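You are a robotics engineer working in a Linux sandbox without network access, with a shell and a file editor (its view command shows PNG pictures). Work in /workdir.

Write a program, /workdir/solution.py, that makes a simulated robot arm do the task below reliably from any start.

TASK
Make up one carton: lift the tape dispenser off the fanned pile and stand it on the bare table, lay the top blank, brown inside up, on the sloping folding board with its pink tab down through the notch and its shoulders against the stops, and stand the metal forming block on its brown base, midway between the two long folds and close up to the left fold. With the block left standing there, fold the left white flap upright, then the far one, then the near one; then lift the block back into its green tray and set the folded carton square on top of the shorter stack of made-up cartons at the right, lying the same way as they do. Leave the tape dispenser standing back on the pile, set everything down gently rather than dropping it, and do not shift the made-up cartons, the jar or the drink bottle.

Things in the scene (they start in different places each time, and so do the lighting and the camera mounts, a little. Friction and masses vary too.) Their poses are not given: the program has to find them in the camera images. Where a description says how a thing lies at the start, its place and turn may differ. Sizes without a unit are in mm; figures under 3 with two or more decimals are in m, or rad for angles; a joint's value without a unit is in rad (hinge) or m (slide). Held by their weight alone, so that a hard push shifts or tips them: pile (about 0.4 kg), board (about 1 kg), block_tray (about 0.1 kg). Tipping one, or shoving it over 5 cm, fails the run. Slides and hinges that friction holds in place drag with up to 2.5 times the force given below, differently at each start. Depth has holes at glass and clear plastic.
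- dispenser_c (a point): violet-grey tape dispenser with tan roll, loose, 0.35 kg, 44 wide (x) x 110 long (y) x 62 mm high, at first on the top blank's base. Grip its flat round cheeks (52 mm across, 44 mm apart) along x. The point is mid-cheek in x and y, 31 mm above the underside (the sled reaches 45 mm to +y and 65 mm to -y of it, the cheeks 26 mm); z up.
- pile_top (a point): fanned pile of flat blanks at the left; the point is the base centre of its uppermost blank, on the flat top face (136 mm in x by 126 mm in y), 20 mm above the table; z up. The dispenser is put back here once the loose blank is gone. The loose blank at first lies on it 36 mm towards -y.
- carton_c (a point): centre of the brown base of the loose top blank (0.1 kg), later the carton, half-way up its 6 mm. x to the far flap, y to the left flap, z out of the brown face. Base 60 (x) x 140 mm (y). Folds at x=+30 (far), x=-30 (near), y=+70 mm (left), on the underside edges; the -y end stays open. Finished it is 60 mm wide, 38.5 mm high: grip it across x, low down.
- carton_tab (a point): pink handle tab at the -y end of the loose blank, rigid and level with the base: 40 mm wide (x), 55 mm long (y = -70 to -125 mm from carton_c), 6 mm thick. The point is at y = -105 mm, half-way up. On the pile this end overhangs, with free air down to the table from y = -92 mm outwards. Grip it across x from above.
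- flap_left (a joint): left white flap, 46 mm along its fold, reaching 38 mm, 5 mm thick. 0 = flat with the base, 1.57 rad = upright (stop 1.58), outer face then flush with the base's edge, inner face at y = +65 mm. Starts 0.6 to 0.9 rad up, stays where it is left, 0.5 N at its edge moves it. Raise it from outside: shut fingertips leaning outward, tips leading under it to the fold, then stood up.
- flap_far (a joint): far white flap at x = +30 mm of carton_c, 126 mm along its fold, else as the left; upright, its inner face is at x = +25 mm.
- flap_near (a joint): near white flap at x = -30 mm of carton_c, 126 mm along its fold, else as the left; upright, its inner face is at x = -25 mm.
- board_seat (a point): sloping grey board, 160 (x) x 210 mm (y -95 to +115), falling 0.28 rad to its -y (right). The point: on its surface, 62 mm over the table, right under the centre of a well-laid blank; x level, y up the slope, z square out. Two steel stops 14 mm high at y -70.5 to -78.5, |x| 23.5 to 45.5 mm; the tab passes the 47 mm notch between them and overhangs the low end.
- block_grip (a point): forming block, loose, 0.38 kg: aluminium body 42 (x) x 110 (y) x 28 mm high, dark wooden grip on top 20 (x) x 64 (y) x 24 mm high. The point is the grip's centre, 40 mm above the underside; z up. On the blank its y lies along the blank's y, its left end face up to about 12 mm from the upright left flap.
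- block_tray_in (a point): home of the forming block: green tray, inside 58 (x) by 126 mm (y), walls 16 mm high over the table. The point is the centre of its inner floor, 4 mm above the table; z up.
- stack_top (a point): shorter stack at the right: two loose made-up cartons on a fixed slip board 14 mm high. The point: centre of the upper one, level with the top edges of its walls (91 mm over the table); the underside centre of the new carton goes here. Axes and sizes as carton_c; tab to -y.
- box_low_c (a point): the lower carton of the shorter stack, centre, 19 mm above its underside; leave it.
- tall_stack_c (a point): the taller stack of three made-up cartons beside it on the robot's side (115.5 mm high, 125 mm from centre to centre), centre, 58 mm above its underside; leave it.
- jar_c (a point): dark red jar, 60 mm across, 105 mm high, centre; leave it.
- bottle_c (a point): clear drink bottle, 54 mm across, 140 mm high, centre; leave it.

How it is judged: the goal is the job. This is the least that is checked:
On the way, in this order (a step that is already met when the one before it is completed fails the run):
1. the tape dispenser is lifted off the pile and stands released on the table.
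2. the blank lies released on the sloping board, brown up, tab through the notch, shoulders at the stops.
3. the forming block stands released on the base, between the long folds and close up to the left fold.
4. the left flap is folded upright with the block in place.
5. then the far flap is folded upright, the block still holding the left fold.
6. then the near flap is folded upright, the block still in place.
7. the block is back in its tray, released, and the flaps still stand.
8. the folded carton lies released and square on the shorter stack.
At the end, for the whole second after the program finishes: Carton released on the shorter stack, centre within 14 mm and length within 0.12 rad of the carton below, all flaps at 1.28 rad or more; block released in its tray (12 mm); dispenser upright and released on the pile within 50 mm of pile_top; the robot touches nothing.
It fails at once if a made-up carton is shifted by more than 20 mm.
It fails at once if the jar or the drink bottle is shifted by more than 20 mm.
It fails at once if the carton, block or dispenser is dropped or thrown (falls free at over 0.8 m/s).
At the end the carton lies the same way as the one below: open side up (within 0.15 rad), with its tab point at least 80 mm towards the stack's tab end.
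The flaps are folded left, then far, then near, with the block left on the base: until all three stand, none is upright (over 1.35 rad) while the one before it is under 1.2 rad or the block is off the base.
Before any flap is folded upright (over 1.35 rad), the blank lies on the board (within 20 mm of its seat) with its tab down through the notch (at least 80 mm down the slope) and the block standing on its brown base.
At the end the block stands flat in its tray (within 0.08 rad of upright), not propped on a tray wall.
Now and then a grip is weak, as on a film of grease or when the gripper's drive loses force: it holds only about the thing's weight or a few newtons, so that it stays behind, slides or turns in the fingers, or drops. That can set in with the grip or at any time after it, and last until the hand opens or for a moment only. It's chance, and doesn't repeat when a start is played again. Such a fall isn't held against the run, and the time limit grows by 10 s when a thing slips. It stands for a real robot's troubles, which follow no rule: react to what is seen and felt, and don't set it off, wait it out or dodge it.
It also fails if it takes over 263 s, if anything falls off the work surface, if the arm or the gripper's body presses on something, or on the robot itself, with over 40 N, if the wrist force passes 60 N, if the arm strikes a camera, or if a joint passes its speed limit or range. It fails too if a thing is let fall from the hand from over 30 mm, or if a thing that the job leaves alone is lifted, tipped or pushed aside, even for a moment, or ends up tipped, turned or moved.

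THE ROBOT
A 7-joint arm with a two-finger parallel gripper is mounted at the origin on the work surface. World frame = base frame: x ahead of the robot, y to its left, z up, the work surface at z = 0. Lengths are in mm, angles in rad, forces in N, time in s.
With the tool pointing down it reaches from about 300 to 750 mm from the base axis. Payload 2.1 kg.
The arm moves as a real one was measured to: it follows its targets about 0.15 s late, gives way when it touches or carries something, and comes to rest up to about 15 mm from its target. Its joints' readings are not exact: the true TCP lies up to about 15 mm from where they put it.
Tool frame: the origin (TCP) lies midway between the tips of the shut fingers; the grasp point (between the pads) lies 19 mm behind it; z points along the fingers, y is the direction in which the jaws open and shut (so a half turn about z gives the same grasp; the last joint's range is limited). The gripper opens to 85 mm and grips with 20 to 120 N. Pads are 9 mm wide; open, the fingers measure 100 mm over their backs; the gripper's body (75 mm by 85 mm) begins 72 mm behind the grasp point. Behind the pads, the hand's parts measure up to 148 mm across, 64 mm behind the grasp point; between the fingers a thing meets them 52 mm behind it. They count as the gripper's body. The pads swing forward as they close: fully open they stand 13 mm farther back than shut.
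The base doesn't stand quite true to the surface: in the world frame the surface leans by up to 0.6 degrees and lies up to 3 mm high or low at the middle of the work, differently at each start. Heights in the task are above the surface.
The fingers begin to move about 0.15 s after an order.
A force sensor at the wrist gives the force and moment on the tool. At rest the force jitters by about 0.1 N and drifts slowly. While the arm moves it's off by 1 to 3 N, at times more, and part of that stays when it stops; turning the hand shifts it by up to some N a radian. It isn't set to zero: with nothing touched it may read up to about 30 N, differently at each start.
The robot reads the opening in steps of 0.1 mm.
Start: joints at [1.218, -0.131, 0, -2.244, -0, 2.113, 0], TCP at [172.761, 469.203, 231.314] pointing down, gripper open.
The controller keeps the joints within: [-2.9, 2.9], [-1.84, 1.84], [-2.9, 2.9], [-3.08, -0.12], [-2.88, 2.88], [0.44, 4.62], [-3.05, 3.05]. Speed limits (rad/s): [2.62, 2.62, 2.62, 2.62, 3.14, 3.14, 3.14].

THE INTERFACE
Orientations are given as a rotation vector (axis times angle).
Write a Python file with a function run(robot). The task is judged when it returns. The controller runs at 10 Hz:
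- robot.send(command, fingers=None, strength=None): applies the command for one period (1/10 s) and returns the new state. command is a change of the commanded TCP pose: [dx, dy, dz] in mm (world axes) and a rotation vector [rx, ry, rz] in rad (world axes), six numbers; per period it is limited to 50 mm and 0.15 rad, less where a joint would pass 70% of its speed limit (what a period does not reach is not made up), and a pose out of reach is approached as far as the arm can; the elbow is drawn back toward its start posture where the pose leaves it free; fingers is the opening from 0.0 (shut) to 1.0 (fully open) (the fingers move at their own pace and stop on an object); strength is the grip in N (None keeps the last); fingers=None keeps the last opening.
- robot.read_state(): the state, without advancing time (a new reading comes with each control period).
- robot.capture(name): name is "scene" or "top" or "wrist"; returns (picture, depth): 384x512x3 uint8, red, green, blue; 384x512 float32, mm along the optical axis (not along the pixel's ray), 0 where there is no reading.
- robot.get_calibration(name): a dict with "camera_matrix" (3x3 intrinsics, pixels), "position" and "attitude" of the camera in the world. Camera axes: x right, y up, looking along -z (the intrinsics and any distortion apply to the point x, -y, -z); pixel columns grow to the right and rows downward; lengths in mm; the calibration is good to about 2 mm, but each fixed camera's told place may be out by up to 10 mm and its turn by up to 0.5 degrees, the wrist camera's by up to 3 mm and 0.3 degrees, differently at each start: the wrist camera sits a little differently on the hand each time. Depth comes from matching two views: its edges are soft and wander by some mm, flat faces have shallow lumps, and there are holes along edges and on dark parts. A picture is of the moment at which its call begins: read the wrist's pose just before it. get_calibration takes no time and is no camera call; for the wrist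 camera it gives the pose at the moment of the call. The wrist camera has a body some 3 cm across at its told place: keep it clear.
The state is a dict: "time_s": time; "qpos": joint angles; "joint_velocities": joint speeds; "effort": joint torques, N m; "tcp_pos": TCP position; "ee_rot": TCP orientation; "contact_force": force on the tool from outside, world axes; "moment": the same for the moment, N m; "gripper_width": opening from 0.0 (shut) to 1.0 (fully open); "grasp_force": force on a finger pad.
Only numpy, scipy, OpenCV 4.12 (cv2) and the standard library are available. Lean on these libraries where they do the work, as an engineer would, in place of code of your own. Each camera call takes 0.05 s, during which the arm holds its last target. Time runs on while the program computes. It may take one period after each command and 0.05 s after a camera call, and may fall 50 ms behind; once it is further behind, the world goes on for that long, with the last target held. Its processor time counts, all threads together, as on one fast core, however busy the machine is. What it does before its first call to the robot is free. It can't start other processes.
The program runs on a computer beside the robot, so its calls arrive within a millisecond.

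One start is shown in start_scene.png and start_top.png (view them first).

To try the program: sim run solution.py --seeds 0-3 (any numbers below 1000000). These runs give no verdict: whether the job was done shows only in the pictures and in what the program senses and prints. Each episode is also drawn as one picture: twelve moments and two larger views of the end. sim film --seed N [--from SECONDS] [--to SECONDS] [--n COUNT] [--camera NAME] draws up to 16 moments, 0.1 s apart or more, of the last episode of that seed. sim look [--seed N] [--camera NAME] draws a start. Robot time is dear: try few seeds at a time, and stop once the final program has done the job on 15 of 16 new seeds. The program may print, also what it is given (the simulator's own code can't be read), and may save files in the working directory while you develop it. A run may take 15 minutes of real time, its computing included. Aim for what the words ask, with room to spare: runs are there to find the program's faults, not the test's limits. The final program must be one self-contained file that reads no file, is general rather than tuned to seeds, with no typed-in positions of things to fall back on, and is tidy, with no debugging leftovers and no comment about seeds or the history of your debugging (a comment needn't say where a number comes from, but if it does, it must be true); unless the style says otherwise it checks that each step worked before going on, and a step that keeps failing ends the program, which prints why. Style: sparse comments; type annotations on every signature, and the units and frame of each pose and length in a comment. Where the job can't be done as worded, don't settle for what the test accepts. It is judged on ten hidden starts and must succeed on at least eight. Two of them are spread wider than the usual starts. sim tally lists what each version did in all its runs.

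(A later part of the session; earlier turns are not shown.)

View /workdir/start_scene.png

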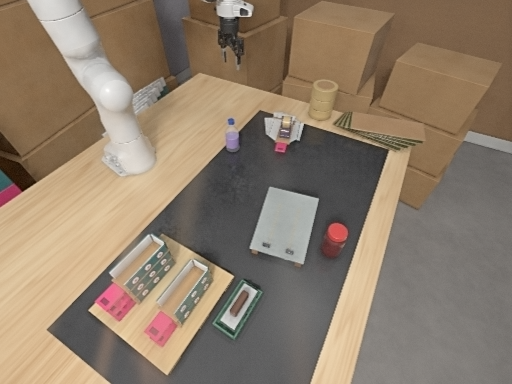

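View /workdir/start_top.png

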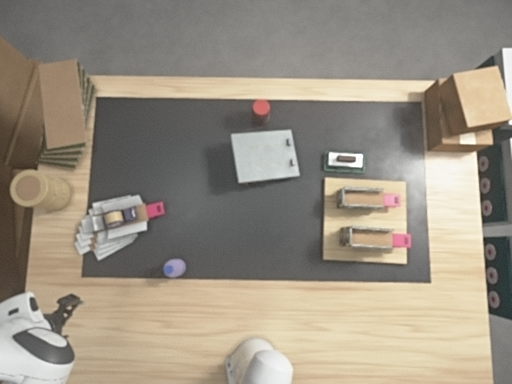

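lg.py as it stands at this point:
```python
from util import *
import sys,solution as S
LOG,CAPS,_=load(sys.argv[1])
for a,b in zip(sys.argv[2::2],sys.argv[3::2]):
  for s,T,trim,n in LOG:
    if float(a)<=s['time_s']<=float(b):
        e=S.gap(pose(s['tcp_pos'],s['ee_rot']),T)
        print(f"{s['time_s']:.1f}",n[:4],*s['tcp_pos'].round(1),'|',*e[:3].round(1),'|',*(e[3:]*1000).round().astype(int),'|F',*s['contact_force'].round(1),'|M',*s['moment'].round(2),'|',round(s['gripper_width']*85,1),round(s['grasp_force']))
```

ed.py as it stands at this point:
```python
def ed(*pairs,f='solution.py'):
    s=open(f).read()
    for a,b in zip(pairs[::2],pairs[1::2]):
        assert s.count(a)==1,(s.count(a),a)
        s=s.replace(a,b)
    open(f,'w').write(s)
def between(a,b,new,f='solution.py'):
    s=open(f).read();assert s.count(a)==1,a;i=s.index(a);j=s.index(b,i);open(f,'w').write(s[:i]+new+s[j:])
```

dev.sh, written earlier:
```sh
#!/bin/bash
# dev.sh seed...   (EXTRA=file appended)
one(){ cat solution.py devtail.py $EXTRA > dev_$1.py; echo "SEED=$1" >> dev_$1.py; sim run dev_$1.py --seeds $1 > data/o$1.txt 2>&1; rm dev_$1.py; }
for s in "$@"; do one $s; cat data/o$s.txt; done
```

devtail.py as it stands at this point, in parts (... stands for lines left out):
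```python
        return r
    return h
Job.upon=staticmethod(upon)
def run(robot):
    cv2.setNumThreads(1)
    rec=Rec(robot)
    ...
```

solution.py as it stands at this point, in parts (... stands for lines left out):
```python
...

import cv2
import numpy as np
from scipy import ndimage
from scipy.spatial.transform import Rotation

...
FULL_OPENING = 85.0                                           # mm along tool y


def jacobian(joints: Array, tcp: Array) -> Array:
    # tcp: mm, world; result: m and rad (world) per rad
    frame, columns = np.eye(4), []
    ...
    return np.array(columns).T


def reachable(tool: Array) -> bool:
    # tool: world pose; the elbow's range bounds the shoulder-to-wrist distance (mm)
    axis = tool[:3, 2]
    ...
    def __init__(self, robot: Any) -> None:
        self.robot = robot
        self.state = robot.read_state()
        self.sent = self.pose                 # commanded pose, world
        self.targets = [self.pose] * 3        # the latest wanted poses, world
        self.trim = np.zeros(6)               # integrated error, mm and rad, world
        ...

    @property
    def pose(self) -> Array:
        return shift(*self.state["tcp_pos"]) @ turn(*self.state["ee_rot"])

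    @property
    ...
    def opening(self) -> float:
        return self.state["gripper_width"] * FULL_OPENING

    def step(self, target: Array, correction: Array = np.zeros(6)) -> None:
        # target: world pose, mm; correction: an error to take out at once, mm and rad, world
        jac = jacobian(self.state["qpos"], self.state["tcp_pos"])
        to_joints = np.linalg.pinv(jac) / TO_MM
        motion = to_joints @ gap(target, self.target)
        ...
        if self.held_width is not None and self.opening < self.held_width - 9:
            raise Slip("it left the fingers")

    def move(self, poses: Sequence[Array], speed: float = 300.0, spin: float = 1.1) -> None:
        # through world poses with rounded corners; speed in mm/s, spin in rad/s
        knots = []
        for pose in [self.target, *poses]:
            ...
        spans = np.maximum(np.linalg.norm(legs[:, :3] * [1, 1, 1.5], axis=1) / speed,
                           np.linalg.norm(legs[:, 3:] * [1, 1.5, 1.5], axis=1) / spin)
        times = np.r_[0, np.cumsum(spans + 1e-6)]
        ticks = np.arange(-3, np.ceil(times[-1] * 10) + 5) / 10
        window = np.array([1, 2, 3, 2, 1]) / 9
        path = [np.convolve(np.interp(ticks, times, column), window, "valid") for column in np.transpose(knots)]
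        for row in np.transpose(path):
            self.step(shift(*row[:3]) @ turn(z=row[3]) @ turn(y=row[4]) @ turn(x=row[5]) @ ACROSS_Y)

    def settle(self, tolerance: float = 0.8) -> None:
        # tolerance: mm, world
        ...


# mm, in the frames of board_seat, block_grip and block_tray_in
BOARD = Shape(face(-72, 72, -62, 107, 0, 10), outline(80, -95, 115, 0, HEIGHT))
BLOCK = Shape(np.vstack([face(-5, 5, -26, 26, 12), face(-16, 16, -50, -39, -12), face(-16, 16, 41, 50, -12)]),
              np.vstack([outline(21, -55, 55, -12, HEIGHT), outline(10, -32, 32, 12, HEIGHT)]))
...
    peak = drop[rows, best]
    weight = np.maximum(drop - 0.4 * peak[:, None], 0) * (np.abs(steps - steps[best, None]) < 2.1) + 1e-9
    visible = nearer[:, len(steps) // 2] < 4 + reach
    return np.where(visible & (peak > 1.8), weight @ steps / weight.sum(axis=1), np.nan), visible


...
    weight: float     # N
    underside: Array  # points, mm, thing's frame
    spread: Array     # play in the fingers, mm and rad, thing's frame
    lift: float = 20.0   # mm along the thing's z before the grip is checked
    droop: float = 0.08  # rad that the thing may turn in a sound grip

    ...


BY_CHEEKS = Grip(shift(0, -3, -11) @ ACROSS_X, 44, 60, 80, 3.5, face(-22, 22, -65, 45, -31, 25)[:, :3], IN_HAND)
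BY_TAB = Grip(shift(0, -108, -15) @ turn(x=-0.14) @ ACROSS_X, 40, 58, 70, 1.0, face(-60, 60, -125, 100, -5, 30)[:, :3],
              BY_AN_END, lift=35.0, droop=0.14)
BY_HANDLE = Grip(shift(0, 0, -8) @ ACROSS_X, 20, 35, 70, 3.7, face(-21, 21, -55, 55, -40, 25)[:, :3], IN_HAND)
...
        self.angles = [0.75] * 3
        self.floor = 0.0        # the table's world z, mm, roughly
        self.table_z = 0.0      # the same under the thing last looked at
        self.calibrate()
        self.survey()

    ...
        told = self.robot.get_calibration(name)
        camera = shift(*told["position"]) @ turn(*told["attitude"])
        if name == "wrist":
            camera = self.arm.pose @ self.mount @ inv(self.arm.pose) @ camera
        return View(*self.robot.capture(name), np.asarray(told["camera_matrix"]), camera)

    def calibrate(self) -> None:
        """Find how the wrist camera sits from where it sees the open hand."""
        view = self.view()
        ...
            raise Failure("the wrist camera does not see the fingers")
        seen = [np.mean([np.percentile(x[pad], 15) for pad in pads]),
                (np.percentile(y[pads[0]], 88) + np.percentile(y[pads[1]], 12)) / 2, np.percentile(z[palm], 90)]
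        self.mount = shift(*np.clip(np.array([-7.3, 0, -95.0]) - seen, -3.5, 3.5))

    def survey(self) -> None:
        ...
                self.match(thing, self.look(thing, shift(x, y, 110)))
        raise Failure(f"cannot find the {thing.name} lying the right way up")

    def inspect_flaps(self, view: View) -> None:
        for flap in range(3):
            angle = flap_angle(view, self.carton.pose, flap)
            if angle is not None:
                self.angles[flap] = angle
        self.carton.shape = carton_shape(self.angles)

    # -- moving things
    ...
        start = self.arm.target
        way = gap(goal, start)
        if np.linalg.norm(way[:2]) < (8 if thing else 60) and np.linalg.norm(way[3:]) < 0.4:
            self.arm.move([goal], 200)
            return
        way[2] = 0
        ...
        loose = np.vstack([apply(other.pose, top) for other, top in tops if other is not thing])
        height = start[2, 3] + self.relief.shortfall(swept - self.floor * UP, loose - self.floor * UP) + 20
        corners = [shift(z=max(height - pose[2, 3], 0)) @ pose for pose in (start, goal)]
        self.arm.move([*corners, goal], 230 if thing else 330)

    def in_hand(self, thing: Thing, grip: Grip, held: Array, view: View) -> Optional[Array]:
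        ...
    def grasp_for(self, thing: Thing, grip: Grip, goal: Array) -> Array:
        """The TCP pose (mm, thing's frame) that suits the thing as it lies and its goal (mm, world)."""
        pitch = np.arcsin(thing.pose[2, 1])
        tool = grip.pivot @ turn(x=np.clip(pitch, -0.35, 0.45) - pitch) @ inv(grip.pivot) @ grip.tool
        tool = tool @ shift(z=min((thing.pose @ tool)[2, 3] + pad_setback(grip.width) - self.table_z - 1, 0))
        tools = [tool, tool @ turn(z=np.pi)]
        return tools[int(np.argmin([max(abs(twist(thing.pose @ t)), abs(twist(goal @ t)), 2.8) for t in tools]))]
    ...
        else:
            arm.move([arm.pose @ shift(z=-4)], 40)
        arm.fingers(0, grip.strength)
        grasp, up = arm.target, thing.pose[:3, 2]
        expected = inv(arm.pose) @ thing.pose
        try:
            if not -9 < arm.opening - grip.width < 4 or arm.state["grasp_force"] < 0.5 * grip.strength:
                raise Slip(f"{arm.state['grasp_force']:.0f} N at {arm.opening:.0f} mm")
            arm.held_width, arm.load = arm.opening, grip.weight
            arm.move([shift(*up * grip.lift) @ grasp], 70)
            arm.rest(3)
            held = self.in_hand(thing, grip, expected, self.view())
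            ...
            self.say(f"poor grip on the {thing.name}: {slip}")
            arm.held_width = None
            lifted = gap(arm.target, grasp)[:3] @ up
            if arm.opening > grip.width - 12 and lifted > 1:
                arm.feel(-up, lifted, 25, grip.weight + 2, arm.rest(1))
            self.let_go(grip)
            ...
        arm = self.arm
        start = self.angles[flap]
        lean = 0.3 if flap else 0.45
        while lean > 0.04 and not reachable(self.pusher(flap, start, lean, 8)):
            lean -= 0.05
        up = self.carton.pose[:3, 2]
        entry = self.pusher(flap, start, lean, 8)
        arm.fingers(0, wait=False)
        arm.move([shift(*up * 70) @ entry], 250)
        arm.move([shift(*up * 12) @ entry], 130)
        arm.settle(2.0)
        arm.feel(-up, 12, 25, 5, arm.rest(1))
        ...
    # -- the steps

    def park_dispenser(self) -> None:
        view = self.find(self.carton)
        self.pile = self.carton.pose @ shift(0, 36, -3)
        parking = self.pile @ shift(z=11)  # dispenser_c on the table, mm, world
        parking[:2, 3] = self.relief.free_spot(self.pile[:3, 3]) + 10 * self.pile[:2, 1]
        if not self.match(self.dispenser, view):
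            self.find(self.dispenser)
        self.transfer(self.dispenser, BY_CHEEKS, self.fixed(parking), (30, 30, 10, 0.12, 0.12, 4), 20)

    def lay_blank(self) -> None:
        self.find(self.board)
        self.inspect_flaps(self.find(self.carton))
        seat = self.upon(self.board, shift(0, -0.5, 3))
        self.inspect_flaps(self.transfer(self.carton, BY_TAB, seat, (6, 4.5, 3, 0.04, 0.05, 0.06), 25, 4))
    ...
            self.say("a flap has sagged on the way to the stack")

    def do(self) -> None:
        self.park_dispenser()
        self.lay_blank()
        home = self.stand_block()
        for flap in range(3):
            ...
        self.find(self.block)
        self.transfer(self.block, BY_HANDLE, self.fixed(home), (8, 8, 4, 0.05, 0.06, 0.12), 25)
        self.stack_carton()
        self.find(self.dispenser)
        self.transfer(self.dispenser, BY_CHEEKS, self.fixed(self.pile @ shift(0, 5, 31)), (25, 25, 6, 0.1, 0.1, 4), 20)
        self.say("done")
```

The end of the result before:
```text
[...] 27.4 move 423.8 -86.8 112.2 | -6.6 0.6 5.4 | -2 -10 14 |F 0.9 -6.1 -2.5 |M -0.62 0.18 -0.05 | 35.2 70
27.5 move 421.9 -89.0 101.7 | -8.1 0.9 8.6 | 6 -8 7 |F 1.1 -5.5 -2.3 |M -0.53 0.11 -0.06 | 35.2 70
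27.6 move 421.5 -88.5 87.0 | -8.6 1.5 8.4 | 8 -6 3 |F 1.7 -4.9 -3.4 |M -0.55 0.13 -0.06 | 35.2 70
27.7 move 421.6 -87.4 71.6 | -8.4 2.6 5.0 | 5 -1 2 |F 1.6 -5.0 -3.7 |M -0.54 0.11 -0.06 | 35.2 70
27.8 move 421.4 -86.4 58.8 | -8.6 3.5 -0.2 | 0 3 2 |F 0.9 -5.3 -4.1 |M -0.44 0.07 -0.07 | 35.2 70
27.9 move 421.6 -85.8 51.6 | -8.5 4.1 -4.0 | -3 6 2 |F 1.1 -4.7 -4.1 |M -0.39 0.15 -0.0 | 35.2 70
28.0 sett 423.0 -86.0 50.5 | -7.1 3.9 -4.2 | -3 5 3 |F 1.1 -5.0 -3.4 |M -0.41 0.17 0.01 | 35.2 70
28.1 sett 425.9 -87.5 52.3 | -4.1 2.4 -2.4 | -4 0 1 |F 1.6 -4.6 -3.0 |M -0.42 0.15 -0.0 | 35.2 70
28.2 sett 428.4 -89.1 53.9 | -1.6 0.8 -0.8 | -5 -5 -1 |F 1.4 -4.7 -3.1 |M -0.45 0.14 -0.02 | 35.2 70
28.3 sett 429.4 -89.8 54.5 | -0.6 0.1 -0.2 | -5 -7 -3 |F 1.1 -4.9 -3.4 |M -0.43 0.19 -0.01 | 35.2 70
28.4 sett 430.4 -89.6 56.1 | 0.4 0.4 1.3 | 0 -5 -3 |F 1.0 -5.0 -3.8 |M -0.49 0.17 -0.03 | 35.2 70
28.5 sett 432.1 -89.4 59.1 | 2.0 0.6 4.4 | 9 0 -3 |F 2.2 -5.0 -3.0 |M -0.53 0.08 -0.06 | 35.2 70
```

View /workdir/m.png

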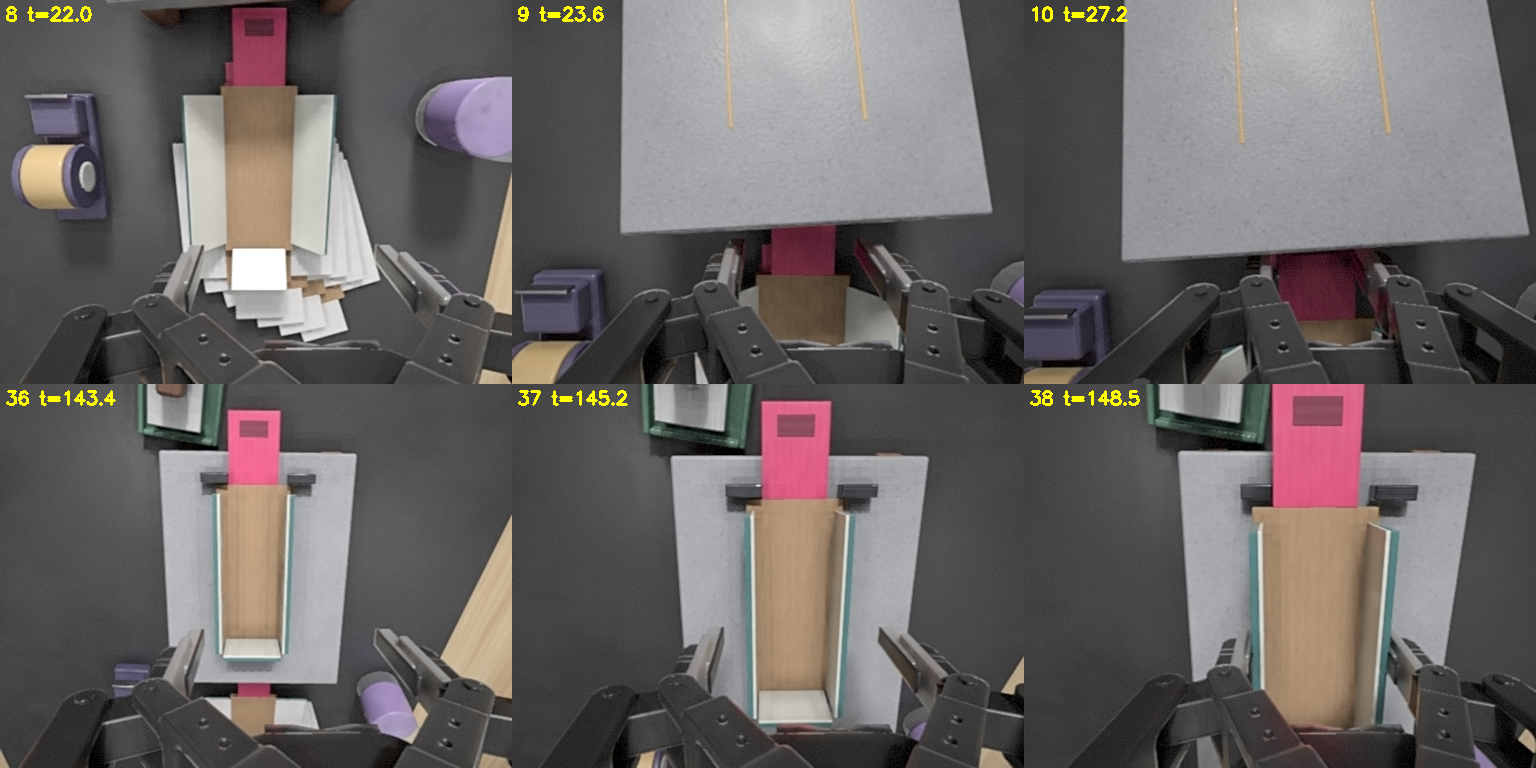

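```bash
cd /workdir; sim film --seed 1 --from 25.5 --to 28.5 --n 16 --camera wrist; sim film --seed 3 --from 27.3 --to 28.8 --n 16 --camera wrist;  python3 lg.py 3 24.4 28.4 | cut -c1-120
```

View /workdir/pics/part_4_1.png

View /workdir/pics/part_5_3.png

```text
picture: /workdir/pics/part_4_1.png
picture: /workdir/pics/part_5_3.png
24.5 feel 493.6 165.5 38.6 | -1.0 -0.4 3.5 | 0 3 1 |F 1.9 0.2 0.2 |M 0.15 0.01 -0.02 | 58.0 0
24.6 feel 493.9 165.1 33.7 | -0.9 -0.2 3.1 | 0 2 1 |F 2.0 0.5 0.1 |M 0.16 0.02 -0.01 | 58.0 0
24.7 feel 494.2 164.7 29.3 | -0.8 -0.0 3.2 | 0 2 0 |F 2.1 0.2 0.2 |M 0.15 0.01 -0.01 | 58.0 0
24.8 feel 494.4 164.2 25.0 | -0.7 0.1 3.4 | 1 1 0 |F 2.1 -0.1 0.2 |M 0.15 0.02 -0.02 | 58.0 0
24.9 feel 494.6 163.6 20.7 | -0.7 0.2 3.6 | 1 1 0 |F 2.3 0.6 -0.2 |M 0.16 0.01 -0.01 | 58.0 0
25.0 sett 494.7 163.1 16.3 | -0.8 0.2 3.7 | 1 1 0 |F 1.9 0.3 0.3 |M 0.15 0.01 -0.01 | 58.0 0
25.1 sett 494.7 162.7 13.1 | -0.9 -0.2 0.5 | 1 1 0 |F 2.1 0.8 -0.4 |M 0.15 0.01 -0.01 | 58.0 0
25.2 sett 494.8 162.7 12.6 | -0.7 -0.2 -0.1 | 1 0 0 |F 2.0 0.4 0.1 |M 0.15 0.01 -0.01 | 58.0 0
25.3 pick 495.1 162.9 12.7 | -0.5 0.1 0.1 | 1 -1 1 |F 2.1 0.2 -0.1 |M 0.15 0.02 -0.01 | 58.0 0
25.4 pick 495.1 162.9 12.7 | -0.4 0.1 0.1 | 0 -1 2 |F 2.3 0.4 -0.1 |M 0.15 0.01 -0.01 | 52.1 0
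25.5 pick 495.2 162.9 12.7 | -0.3 0.0 0.1 | 0 -2 2 |F 0.1 -0.1 4.5 |M -0.1 0.53 -0.02 | 37.6 37
25.6 pick 495.8 163.1 13.3 | 0.3 0.2 0.7 | 0 -3 2 |F 0.6 0.0 4.7 |M -0.16 0.47 -0.01 | 35.5 69
25.7 pick 495.9 163.1 13.3 | 0.4 0.2 0.7 | -1 -3 2 |F 0.7 0.2 3.8 |M -0.06 0.43 -0.03 | 35.4 69
25.8 move 495.9 163.1 13.4 | 0.4 0.2 0.8 | -1 -4 3 |F 0.4 0.2 3.6 |M -0.05 0.45 -0.03 | 35.4 69
25.9 move 496.4 163.3 13.9 | 0.9 0.4 0.7 | -1 -5 3 |F 1.9 -0.1 -0.6 |M 0.13 0.13 0.02 | 35.4 70
26.0 move 497.3 163.3 15.3 | 1.9 0.5 0.7 | -2 -5 2 |F 1.9 0.2 -1.4 |M 0.2 0.09 0.01 | 35.4 70
26.1 move 497.9 162.7 18.4 | 2.5 -0.1 0.6 | -4 -5 1 |F 2.1 0.4 -1.5 |M 0.15 0.05 0.01 | 35.4 70
26.2 move 498.2 162.1 22.3 | 3.0 -0.7 0.4 | -6 -4 -1 |F 2.4 0.4 -0.8 |M 0.13 0.03 -0.01 | 35.4 70
26.3 move 498.1 161.7 26.7 | 3.1 -1.1 0.1 | -8 -4 -4 |F 2.4 0.4 -0.7 |M 0.09 0.01 -0.01 | 35.4 70
26.4 move 497.9 161.6 31.1 | 3.0 -1.2 -0.1 | -8 -4 -7 |F 2.5 0.2 -1.2 |M 0.1 0.01 -0.01 | 35.4 70
26.5 move 497.7 161.8 35.4 | 3.0 -1.0 -0.5 | -8 -3 -8 |F 2.4 0.5 -1.1 |M 0.1 0.02 -0.01 | 35.4 70
26.6 move 497.5 162.0 39.5 | 2.9 -0.8 -0.9 | -8 -2 -7 |F 1.7 0.2 -0.8 |M 0.1 0.01 -0.01 | 35.4 70
26.7 move 497.3 162.1 43.1 | 2.8 -0.6 -0.9 | -7 -1 -7 |F 2.2 0.5 -0.9 |M 0.1 0.01 -0.02 | 35.4 70
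26.8 move 497.2 162.3 45.9 | 2.8 -0.5 -0.4 | -6 0 -6 |F 2.3 0.2 -1.0 |M 0.1 0.0 -0.01 | 35.4 70
26.9 move 496.9 162.5 47.3 | 2.6 -0.3 -0.0 | -5 0 -5 |F 2.1 0.1 -0.8 |M 0.09 0.0 -0.01 | 35.4 70
27.0 pick 496.3 162.5 47.3 | 1.9 -0.2 -0.3 | -4 2 -4 |F 2.3 0.2 -1.0 |M 0.1 0.01 -0.01 | 35.4 70
27.1 pick 495.5 162.4 46.8 | 1.1 -0.3 -0.8 | -5 3 -3 |F 2.2 0.1 -1.2 |M 0.09 0.02 -0.01 | 35.4 70
27.2 pick 495.3 162.4 46.6 | 0.9 -0.3 -1.0 | -4 4 -3 |F 2.1 0.1 -1.1 |M 0.09 0.01 -0.01 | 35.4 70
27.3 move 495.2 162.5 46.6 | 0.9 -0.2 -1.0 | -4 4 -3 |F 2.0 0.2 -1.1 |M 0.09 0.01 -0.01 | 35.4 70
27.4 move 495.4 162.7 47.0 | 1.0 -0.1 -2.3 | -4 3 -2 |F 2.0 0.3 -1.5 |M 0.09 0.02 -0.01 | 35.4 70
27.5 move 495.7 162.9 49.4 | 1.4 0.1 -5.0 | -2 2 -2 |F 2.0 0.4 -2.0 |M 0.1 0.01 -0.01 | 35.4 70
27.6 move 496.0 162.7 56.1 | 1.7 -0.0 -8.6 | -2 1 -1 |F 3.1 0.0 -2.6 |M 0.1 0.03 -0.01 | 35.4 70
27.7 move 496.8 162.6 68.4 | 2.4 -0.1 -9.9 | -3 1 -2 |F 2.7 -0.7 -6.0 |M 0.27 -0.08 0.01 | 35.2 74
27.8 move 496.1 161.6 81.6 | 1.6 -0.1 -11.3 | -5 3 -2 |F 2.9 -1.0 -6.1 |M 0.31 -0.03 -0.0 | 35.2 73
27.9 move 495.2 160.8 95.2 | 0.3 3.6 -10.0 | -8 4 0 |F 1.9 1.7 -2.5 |M 0.19 0.12 -0.01 | 35.2 73
28.0 move 497.0 156.7 110.1 | 1.1 10.2 -3.3 | -14 -2 3 |F 1.8 2.6 -1.1 |M 0.24 0.07 -0.01 | 35.2 73
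28.1 move 499.2 142.4 119.3 | 1.6 13.1 2.1 | -17 -5 4 |F 2.4 1.7 0.1 |M 0.19 0.02 0.0 | 35.2 73
28.2 move 499.9 119.1 120.1 | 0.2 11.1 1.9 | -20 -1 5 |F 2.2 0.9 -1.2 |M 0.05 0.02 -0.01 | 35.2 73
28.3 move 501.1 92.8 117.5 | -0.8 7.7 -0.7 | -21 1 5 |F 1.7 0.7 -1.3 |M -0.09 0.01 -0.02 | 35.2 73
```

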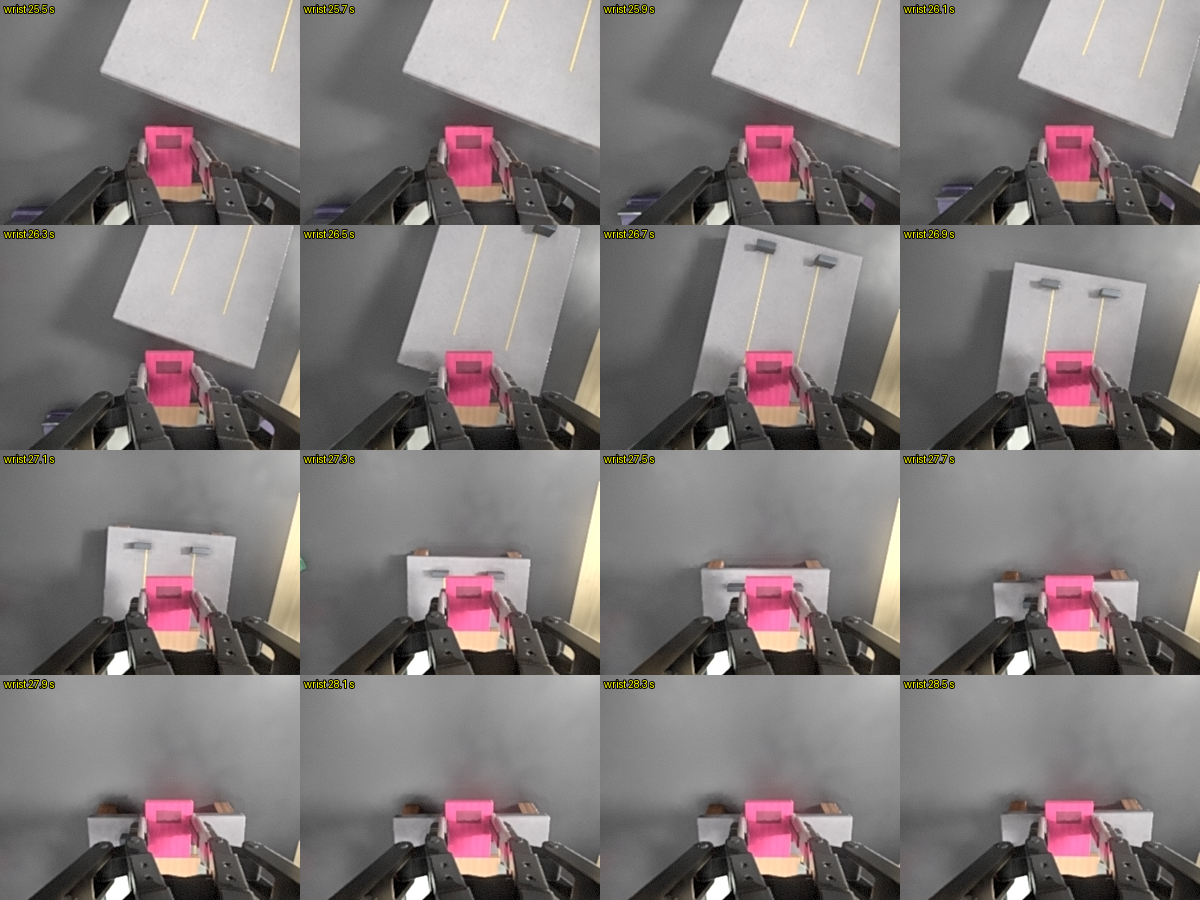

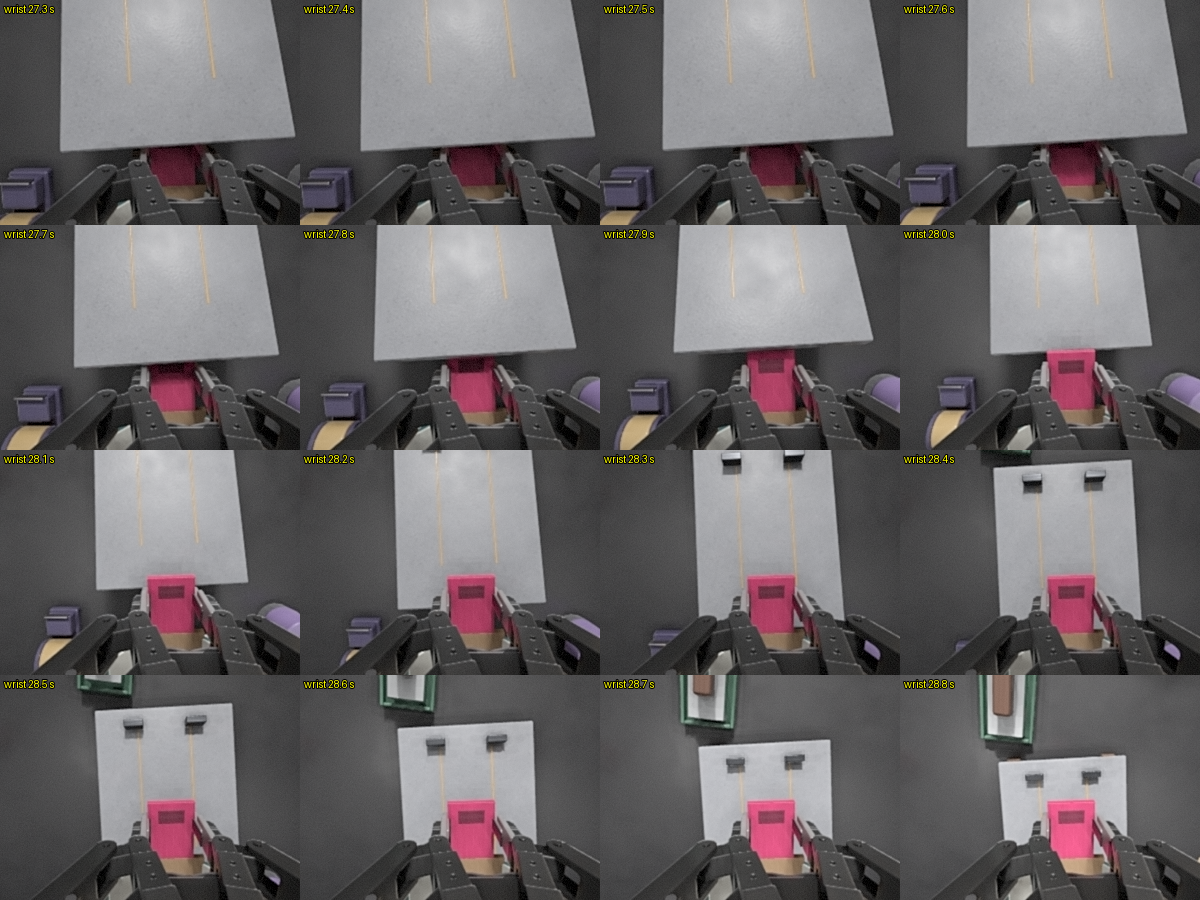

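```bash
cd /workdir; python3 - <<'E'
from ed import *
between('Lengths are in mm','"""\nfrom data','''Lengths are in mm, angles in rad, forces in N. A pose is a 4x4 matrix; "world" is the base frame.
The top camera gives rough places. The wrist camera calibrates the joints' readings, measures each thing
before it is gripped, in the fingers and after it is set down, and measures the flaps.
''')
ed('from scipy import ndimage','from scipy import ndimage, optimize')
between('def jacobian(','def reachable','''def link_frames(joints: Array) -> list[Array]:
    # world poses, mm, of the seven joints and then the TCP
    frames = [np.eye(4)]
    for link, cos, sin in zip(LINK_POSES, np.cos(joints), np.sin(joints)):
        frames.append(frames[-1] @ link @ [[cos, -sin, 0, 0], [sin, cos, 0, 0], [0, 0, 1, 0], [0, 0, 0, 1]])
    return frames[1:] + [frames[-1] @ shift(z=TOOL_LENGTH)]


def jacobian(joints: Array) -> Array:
    # TCP motion, m and rad (world), per rad
    frames = np.array(link_frames(joints))
    axes = frames[:-1, :3, 2]
    return np.c_[np.cross(axes, frames[-1, :3, 3] - frames[:-1, :3, 3]) / 1000, axes].T


''')
ed('jacobian(self.state["qpos"], self.state["tcp_pos"])','jacobian(self.state["qpos"])',
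'return shift(*self.state["tcp_pos"]) @ turn(*self.state["ee_rot"])','return link_frames(self.state["qpos"] + self.zeros)[-1]',
'''        self.sent = self.pose ''','''        self.zeros = np.zeros(7)              # rad to add to the joints' readings
        self.sent = self.pose ''',
'''    def step(self''','''    def rezero(self, zeros: Array) -> None:
        before = self.pose
        self.zeros = zeros
        change = self.pose @ inv(before)  # mm, world
        self.sent, self.targets = change @ self.sent, [change @ target for target in self.targets]

    def step(self''',
'speed: float = 300.0, spin: float = 1.1) -> None:\n        # through world poses with rounded corners; speed in mm/s, spin in rad/s','speed: float, spin: float = 1.1, ease: int = 2) -> None:\n        # through world poses (mm) at mm/s and rad/s, smoothed over `ease` periods either side',
'np.arange(-3, np.ceil(times[-1] * 10) + 5)','np.arange(1 - 2 * ease, np.ceil(times[-1] * 10) + 2 * ease + 1)','np.array([1, 2, 3, 2, 1]) / 9','np.bartlett(2 * ease + 3)[1:-1] / (ease + 1)',
'self.arm.move([*corners, goal], 230 if thing else 330)','self.arm.move([*corners, goal], 160 if thing else 330, ease=3 if thing else 2)',
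'self.arm.move([goal], 200)','self.arm.move([goal], 100 if thing else 200)',
'''    return np.where(visible & (peak > 1.8), weight @ steps / weight.sum(axis=1), np.nan), visible''',
'''    # where a step's side faces the camera, the height is seen to drop 5 mm down that side
    sight = apply(inv(pose), view.camera[:3, 3]) - edges[:, :3]
    parallax = 5 * (edges[:, 6] == HEIGHT) * np.maximum(np.sum(sight * edges[:, 3:6], axis=1) / sight[:, 2], 0)
    return np.where(visible & (peak > 1.8), weight @ steps / weight.sum(axis=1) - parallax, np.nan), visible''',
'BOARD = Shape(face(-72, 72, -62, 107, 0, 10), outline','BOARD = Shape(np.vstack([face(x, x + 8, -88, 108, 0, 5) for x in (-74, 66)]\n                        + [face(x, x + 34, -90, -85, 0) for x in (-62, 28)]), outline',
'camera = self.arm.pose @ self.mount @ inv(self.arm.pose) @ camera','reading = shift(*self.arm.state["tcp_pos"]) @ turn(*self.arm.state["ee_rot"])\n            camera = self.arm.pose @ self.mount @ inv(reading) @ camera',
'[-7.3, 0, -95.0]','[-7.9, 0, -94.8]','-3.5, 3.5','-4, 4','        self.calibrate()','        self.calibrate_mount()','def calibrate(self)','def calibrate_mount(self)',
'shift(0, -108, -15) @ turn(x=-0.14) @ ACROSS_X, 40, 58, 70','shift(0, -109, -16) @ turn(x=-0.14) @ ACROSS_X, 40, 58, 115',
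'lift=35.0','lift=(0, 25, 35)','    lift: float = 20.0   # mm along the thing\'s z before the grip is checked',"    lift: tuple[float, float, float] = (0, 0, 20)  # before the grip is checked, mm, thing's frame",
'grasp, up = arm.target, thing.pose[:3, 2]','grasp, lift = arm.target, thing.pose[:3, :3] @ grip.lift  # mm, world\n        up = lift / np.linalg.norm(lift)','shift(*up * grip.lift)','shift(*lift)',
'not -9 < arm.opening','not -11 < arm.opening','arm.opening > grip.width - 12','arm.opening > grip.width - 14',
'''        tool = grip.pivot @ turn(x=np.clip(pitch, -0.35, 0.45) - pitch) @ inv(grip.pivot) @ grip.tool
''','''        ridge = apply(self.board.pose, lattice(np.linspace(-80, 80, 17), [115], [0]))  # the board's high edge, mm, world
        for lean in (0, 0.1, 0.2, 0.3):
            tool = grip.pivot @ turn(x=np.clip(pitch, -0.35, 0.45) - pitch - lean) @ inv(grip.pivot) @ grip.tool
            x, y, z = apply(inv(thing.pose @ tool), ridge).T
            if not np.any((np.abs(x + 14) < 20) & (np.abs(y) < 78) & (z < 0)):
                break
''',
'''    def inspect_flaps(''','''    def calibrate_joints(self) -> None:
        """Fit the joints' zeros so that the table and the things on it agree between viewpoints."""
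        arm = self.arm
        # changes of the usual viewpoints, mm, thing's frame
        tour = [(self.carton, np.eye(4)), (self.board, np.eye(4)), (self.stack, shift(z=20)),
                (self.board, shift(40, -20, 10) @ turn(z=-1.4)), (self.board, shift(30, 20, 80) @ turn(x=-0.35)),
                (self.carton, shift(20, -80, 70))]
        sightings, tables = [], []  # with the joints' readings: poses and points, mm, tool frame
        for thing, change in tour:
            view = self.look(thing, thing.pose @ change @ inv(thing.pose))
            if self.match(thing, view):
                sightings.append((arm.state["qpos"], thing, inv(arm.pose) @ thing.pose))
            spots = view.points[np.abs(view.height) < 3, :2].mean(axis=0) + [[100, 0], [-50, 87], [-50, -87]]
            tables.append((arm.state["qpos"], apply(inv(arm.pose), np.c_[spots, spots @ view.table[:2] + view.table[2]])))

        def misfits(unknowns: Array) -> Array:
            # joint zeros (rad), camera mount (mm, rad, tool frame) and table plane (mm, world), against their spreads
            zeros, mount, table = unknowns[:7], nudged(np.eye(4), unknowns[7:13]), unknowns[13:]
            rows = [unknowns / np.r_[[0.02] * 6, 0.05, [0.6] * 3, [0.003] * 3, 0.01, 0.01, 3]]
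            first = {}
            for joints, thing, local in sightings:
                pose = link_frames(joints + zeros)[-1] @ mount @ local
                rows.append(gap(pose, first.setdefault(thing, pose)) / [0.6, 0.6, 0.6, 0.01, 0.015, 0.006])
            for joints, local in tables:
                x, y, z = apply(link_frames(joints + zeros)[-1] @ mount, local).T
                rows.append((z - (x - 520) * table[0] - y * table[1] - table[2]) / 0.4)
            return np.concatenate(rows)

        result = optimize.least_squares(misfits, np.zeros(16), x_scale="jac", loss="soft_l1", f_scale=2, max_nfev=25)
        if len(sightings) < 5 or np.percentile(np.abs(result.fun), 85) > 3:
            raise Failure("the wrist camera's views do not agree, so the arm cannot be calibrated")
        arm.rezero(result.x[:7])
        mount = nudged(np.eye(4), result.x[7:13])
        self.mount, self.floor = mount @ self.mount, float(result.x[15])
        for joints, thing, local in reversed(sightings):
            thing.pose = link_frames(joints + arm.zeros)[-1] @ mount @ local

    def inspect_flaps(''',
'''        view = self.find(self.carton)
        self.pile''','        self.pile',
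'''        if not self.match(self.dispenser, view):
            self.find(self.dispenser)
''','''        self.find(self.dispenser)
''','''        self.find(self.board)
''','',
'''        self.park_dispenser()
''','''        self.calibrate_joints()
        self.park_dispenser()
''',
'self.carton.shape = carton_shape(self.angles)','self.carton.shape = made_up_shape() if min(self.angles) > 1.2 else carton_shape(self.angles)',
'''        while lean > 0.04 and not reachable(self.pusher(flap, start, lean, 8)):''','''        while lean > 0.04 and not reachable(self.pusher(flap, start, lean, 6 + 14 * lean)):''',
'entry = self.pusher(flap, start, lean, 8)','entry = self.pusher(flap, start, lean, 6 + 14 * lean)')
between('        arm.move([shift(*up * 12) @ entry], 130)','        lookout =','''        arm.move([shift(*up * 30) @ entry], 130)
        arm.settle(2.0)
        free = arm.rest(1)
        if not arm.feel(-up, 30, 35, 3.5, free):
            arc = [self.pusher(flap, start + (finish - start) * share, lean - (lean + 0.03) * share ** 1.5)
                   for share in np.linspace(0, 1, 8)]
            for pose in arm.path(arc, 20, 0.3, 2):
                arm.step(pose)
                if np.linalg.norm(arm.state["contact_force"] - free) > 7:
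                    self.say(f"the {FLAPS[flap]} flap resists")
                    break
            else:
                arm.settle()
        clear = shift(*(self.carton.pose @ FOLDS[flap])[:3, 0] * 7) @ arm.target
        arm.move([clear], 40)
''')
ed('''    def move(self, poses: Sequence[Array], speed: float, spin: float = 1.1, ease: int = 2) -> None:
        # through world''','''    def path(self, poses: Sequence[Array], speed: float, spin: float, ease: int) -> list[Array]:
        # a pose per period through world''',
'''        for row in np.transpose(path):
            self.step(shift(*row[:3]) @ turn(z=row[3]) @ turn(y=row[4]) @ turn(x=row[5]) @ ACROSS_Y)
''','''        return [shift(*row[:3]) @ turn(z=row[3]) @ turn(y=row[4]) @ turn(x=row[5]) @ ACROSS_Y for row in np.transpose(path)]

    def move(self, poses: Sequence[Array], speed: float, spin: float = 1.1, ease: int = 2) -> None:
        # world poses, mm
        for pose in self.path(poses, speed, spin, ease):
            self.step(pose)
''')
ed("def run(robot):","""_ls=optimize.least_squares
def ls(*a,**k):
    r=_ls(*a,**k);ev('  calib',r.x,r.nfev,len(r.fun),np.sort(abs(r.fun))[-4:]);return r
optimize.least_squares=ls
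def run(robot):""",f='devtail.py')
E
time ./dev.sh 3 4 6; cat data/r3.txt; grep -h calib data/r[46].txt
```

```text
seed 3: ran (160.42 s, 0.72 s of it while the program computed)
  peaks (forces smoothed over 0.04 s; joint_speed as a share of its limit): {'wrist_N': 8.21, 'joint_speed': 0.52}
  printed:
      29.5 s  dispenser set down 1.0 mm from its place
      50.3 s  carton set down 1.6 mm from its place
      67.2 s  block set down 0.7 mm from its place
      78.6 s  left flap at 1.57 rad
      89.6 s  far flap at 1.56 rad
      99.7 s  near flap at 1.57 rad
     118.1 s  block set down 1.7 mm from its place
     139.7 s  carton set down 1.1 mm from its place
     159.0 s  dispenser set down 1.2 mm from its place
     159.0 s  done
seed 3 drawn, picture: /workdir/pics/film_19_3.png
1 run
seed 4: ran (162.8 s, 0.6 s of it while the program computed)
  peaks (forces smoothed over 0.04 s; joint_speed as a share of its limit): {'wrist_N': 9.42, 'joint_speed': 0.44}
  printed:
      30.9 s  dispenser set down 0.7 mm from its place
      50.6 s  carton set down 0.9 mm from its place
      68.2 s  block set down 0.6 mm from its place
      79.7 s  left flap at 1.58 rad
      90.5 s  far flap at 1.56 rad
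     100.9 s  near flap at 1.59 rad
     121.2 s  block set down 1.5 mm from its place
     142.2 s  carton set down 0.8 mm from its place
     161.4 s  dispenser set down 1.1 mm from its place
     161.4 s  done
seed 4 drawn, picture: /workdir/pics/film_18_4.png
1 run
seed 6: ran (157.61 s, 0.71 s of it while the program computed)
  peaks (forces smoothed over 0.04 s; joint_speed as a share of its limit): {'wrist_N': 8.18, 'joint_speed': 0.55}
  printed:
      29.4 s  dispenser set down 1.5 mm from its place
      51.4 s  carton set down 0.8 mm from its place
      68.3 s  block set down 0.6 mm from its place
      79.3 s  left flap at 1.60 rad
      90.7 s  far flap at 1.57 rad
     100.9 s  near flap at 1.59 rad
     118.7 s  block set down 1.1 mm from its place
     136.6 s  carton set down 0.7 mm from its place
     156.2 s  dispenser set down 1.2 mm from its place
     156.2 s  done
seed 6 drawn, picture: /workdir/pics/film_20_6.png
1 run
   2.7   match 2 carton True [0.82 0.82] [488.26  271.802  28.516   0.001  -0.021   0.051]
   4.4   match 3 board True [0.82 0.7  0.7 ] [503.743  38.965  66.774   0.278  -0.02    0.125]
   6.6   match 4 shorter stack True [0.7 1.  1. ] [ 513.716 -388.457   60.995   -0.011   -0.019   -0.02 ]
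   8.7   match 5 board True [1.   0.68 0.67] [502.386  32.74   64.95    0.269  -0.02    0.112]
  11.0   match 6 board True [0.67 0.61 0.62] [506.432  38.568  68.02    0.276  -0.011   0.129]
  12.4   match 7 carton True [0.62 0.59 0.59] [486.06  267.774  28.207  -0.002  -0.03    0.056]
  12.4   calib [-0.     0.008  0.006  0.002  0.01  -0.012  0.039  0.266 -0.037  0.217 -0.    -0.001  0.     0.01   0.002  1.831] 11 70 [1.091 1.27  1.768 2.088]
  14.0   match 8 dispenser True [0.59 0.96 0.96] [480.555 284.136  58.802   0.014  -0.016   0.012]
  15.3   upon dispenser 0.75 [ 0.012  0.255 -0.124 -0.     0.    -0.001]
  16.6   feel False 50 41.9 [ 0.2 -0.2 -0.1]
  18.5   inhand 10 dispenser 0.75 [-0.746  0.081 -0.759  0.003  0.005 -0.01 ] 41.9 81.4
  23.0   inhand 11 dispenser 0.75 [-0.793  0.113 -0.822  0.002  0.006 -0.013] 41.9 81.4
  24.1   feel False 15 9.4 [-0.   0.2 -0.1]
  26.6   feel True 18 0.8 [-2.2 -2.   7.1]
  29.5   match 12 dispenser True [0.75 0.96 0.96] [647.912 271.715  35.01    0.018  -0.015   0.026]
  29.5 dispenser set down 1.0 mm from its place
  29.5   miss [ 0.518 -0.805  3.717  0.022 -0.012  0.016]
  30.9   match 13 carton True [0.96 0.99 0.99] [480.149 272.036  24.09    0.003  -0.012   0.013]
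  30.9   flaps [0.73 0.78 0.84] [   3.11   208.517 -101.355   -0.28    -0.012   -0.072]
  33.7   upon carton 0.99 [ 0.873  0.208 -0.074 -0.    -0.     0.   ]
  34.9   feel False 50 42.5 [0.1 0.1 0.7]
  37.4   inhand 15 carton 0.95 [-0.276 -0.348 -1.309  0.255 -0.009 -0.014] 33.3 114.6
  42.1   inhand 16 carton 0.95 [-0.331 -0.355 -1.322  0.251 -0.006 -0.012] 33.3 114.7
  42.1   upon board 0.59 [ 0.132 -0.392 -0.431  0.     0.    -0.002]
  43.2   feel False 20 14.2 [0.3 0.  0.6]
  46.1   feel True 18 5.6 [-1.  -1.3  5.1]
  46.9   feel False 6 4.8 [ 0.9  2.7 -1.4]
  50.3   match 17 carton True [0.59 1.   1.  ] [496.317  42.282  65.438   0.285   0.001   0.079]
  50.3   upon board 0.71 [ 1.185  0.627  0.281  0.001 -0.    -0.001]
  50.3 carton set down 1.6 mm from its place
  50.3   miss [-1.455 -0.774 -0.122  0.    -0.002 -0.005]
  50.3   flaps [0.73 0.78 0.84] [-1.455 -1.274  2.878  0.    -0.002 -0.005]
  51.8   match 18 block True [0.71 0.97 0.97] [ 570.661 -133.972   44.772    0.005   -0.014   -0.083]
  53.0   upon block 0.97 [ 0.317 -0.516  0.047  0.     0.    -0.001]
  54.3   feel False 50 42.2 [-0.1 -0.3  0. ]
  56.2   inhand 20 block 0.94 [ 0.344 -0.236 -0.475 -0.001  0.005 -0.005] 16.6 70.1
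  61.1   inhand 21 block 0.94 [ 0.335 -0.138 -0.421 -0.008  0.007 -0.007] 16.6 70.1
  61.1   upon carton 1.0 [-0.14   0.434 -0.051 -0.    -0.     0.003]
  62.7   feel False 30 24.9 [ 0.3 -0.4 -0.3]
  64.3   feel True 18 5.3 [-2.2 -2.6  8.3]
  67.2   match 22 block True [1.   0.98 0.98] [495.667  35.1   108.037   0.284   0.      0.089]
  67.2   upon carton 0.99 [-0.127  0.125  0.095 -0.    -0.    -0.   ]
  67.2 block set down 0.7 mm from its place
  67.2   miss [-0.505 -0.428 -0.152 -0.001  0.001  0.006]
  71.1   feel False 30 24.3 [-0.  -0.  -0.3]
  78.6   match 23 block True [0.99 0.99 0.99] [495.491  35.14  108.071   0.286   0.005   0.092]
  78.6   flaps [1.57 0.77 0.84] [-2.064 -0.733  3.062  0.003  0.004  0.001]
  78.6 left flap at 1.57 rad
  83.0   feel False 30 23.7 [0.3 0.2 0.1]
  89.6   match 24 block True [1.   0.98 0.98] [492.23   34.799 108.326   0.283  -0.002   0.107]
  89.6   flaps [1.57 1.56 0.83] [-4.594 -1.06   3.314 -0.    -0.001  0.018]
  89.6 far flap at 1.56 rad
  92.8   feel False 30 23.7 [ 0.1  0.2 -0.2]
  99.7   match 25 block True [1. 1. 1.] [492.442  34.804 108.382   0.282  -0.002   0.105]
  99.7   flaps [1.57 1.57 1.57] [-4.318 -1.048  3.225 -0.001 -0.002  0.015]
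  99.7 near flap at 1.57 rad
 102.2   match 26 block True [1.   0.97 0.97] [491.92   35.39  108.236   0.285  -0.006   0.109]
 104.0   upon block 0.98 [ 0.486  0.024 -0.076  0.     0.    -0.001]
 105.3   feel False 50 42.3 [0.7 0.3 0. ]
 107.2   inhand 28 block 0.94 [ 0.264  0.112 -0.305 -0.002  0.003 -0.003] 16.6 69.1
 110.8   inhand 29 block 0.95 [ 0.39  -1.367 -4.289 -0.048  0.004 -0.007] 15.9 74.3
 112.1   feel False 20 17.3 [-0.2  0.  -0.4]
 115.2   feel True 18 4.8 [-1.5 -0.6  7.8]
 118.1   match 30 block True [0.95 0.99 0.99] [ 570.51  -138.539   44.733    0.004   -0.009   -0.078]
 118.1 block set down 1.7 mm from its place
 118.1   miss [-1.216 -1.197  0.205 -0.002  0.005  0.003]
 119.8   match 31 shorter stack True [1.   0.26 1.  ] [ 513.422 -380.038   55.42     0.005   -0.016   -0.061]
 122.0   match 32 carton True [1. 1. 1.] [493.685  43.048  65.656   0.285  -0.003   0.1  ]
 122.0   flaps [1.56 1.57 1.58] [-4.012 -0.264  2.836  0.    -0.003  0.017]
 124.1   upon carton 1.0 [ 0.469  0.037 -0.094  0.001  0.     0.   ]
 125.4   feel False 50 42.1 [-0.3 -0.3 -0.3]
 127.7   inhand 34 carton 0.96 [-0.132  0.742 -0.758  0.003  0.002 -0.001] 57.0 44.0
 132.6   inhand 35 carton 0.99 [-0.161  0.757 -0.853  0.003  0.002 -0.001] 57.0 44.0
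 133.7   feel False 15 11.0 [-0.   0.2  0.1]
 136.6   feel True 18 5.0 [-0.9  0.8  4.3]
 139.7   match 36 carton True [1.   0.16 0.99] [ 512.218 -379.297   94.054    0.005   -0.012   -0.058]
 139.7 carton set down 1.1 mm from its place
 139.7   miss [-0.647  0.896  0.144 -0.     0.003  0.003]
 139.7   flaps [1.57 1.57 1.58] [ -20.381 -397.765  148.608   -0.28    -0.023   -0.14 ]
 142.7   match 37 dispenser True [0.99 0.75 0.75] [648.138 271.341  35.009   0.016  -0.013   0.017]
 145.0   upon dispenser 0.75 [-0.229  0.206 -0.067 -0.     0.    -0.001]
 146.2   feel False 50 42.4 [ 0.1 -0.1  0.2]
 149.6   inhand 39 dispenser 0.75 [-0.699 -0.387 -0.021  0.003  0.003 -0.006] 41.8 84.3
 153.2   inhand 40 dispenser 0.75 [-0.707  0.196 -3.527  0.035  0.004 -0.014] 41.5 89.3
 154.2   feel False 15 11.9 [ 0.4 -0.  -0.3]
 156.1   feel True 18 3.1 [-1.8 -1.9  7.9]
 159.0   match 41 dispenser True [0.75 0.93 0.93] [480.393 312.205  52.917   0.016  -0.012   0.026]
 159.0 dispenser set down 1.2 mm from its place
 159.0   miss [ 0.382 -1.126  1.646  0.02  -0.009  0.016]
 159.0 done
  12.7   calib [-0.     0.009  0.008 -0.002  0.01  -0.007  0.041 -0.21   0.283  0.359 -0.    -0.     0.    -0.005 -0.002  4.445] 10 70 [1.482 1.592 1.894 2.387]
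  12.9   calib [ 0.     0.004  0.005 -0.014  0.01  -0.001  0.037  0.256  0.017  0.482 -0.002 -0.001  0.    -0.007  0.002  4.576] 10 64 [1.593 1.594 1.763 2.262]

real	3m43.765s
user	0m0.117s
sys	0m0.042s
```

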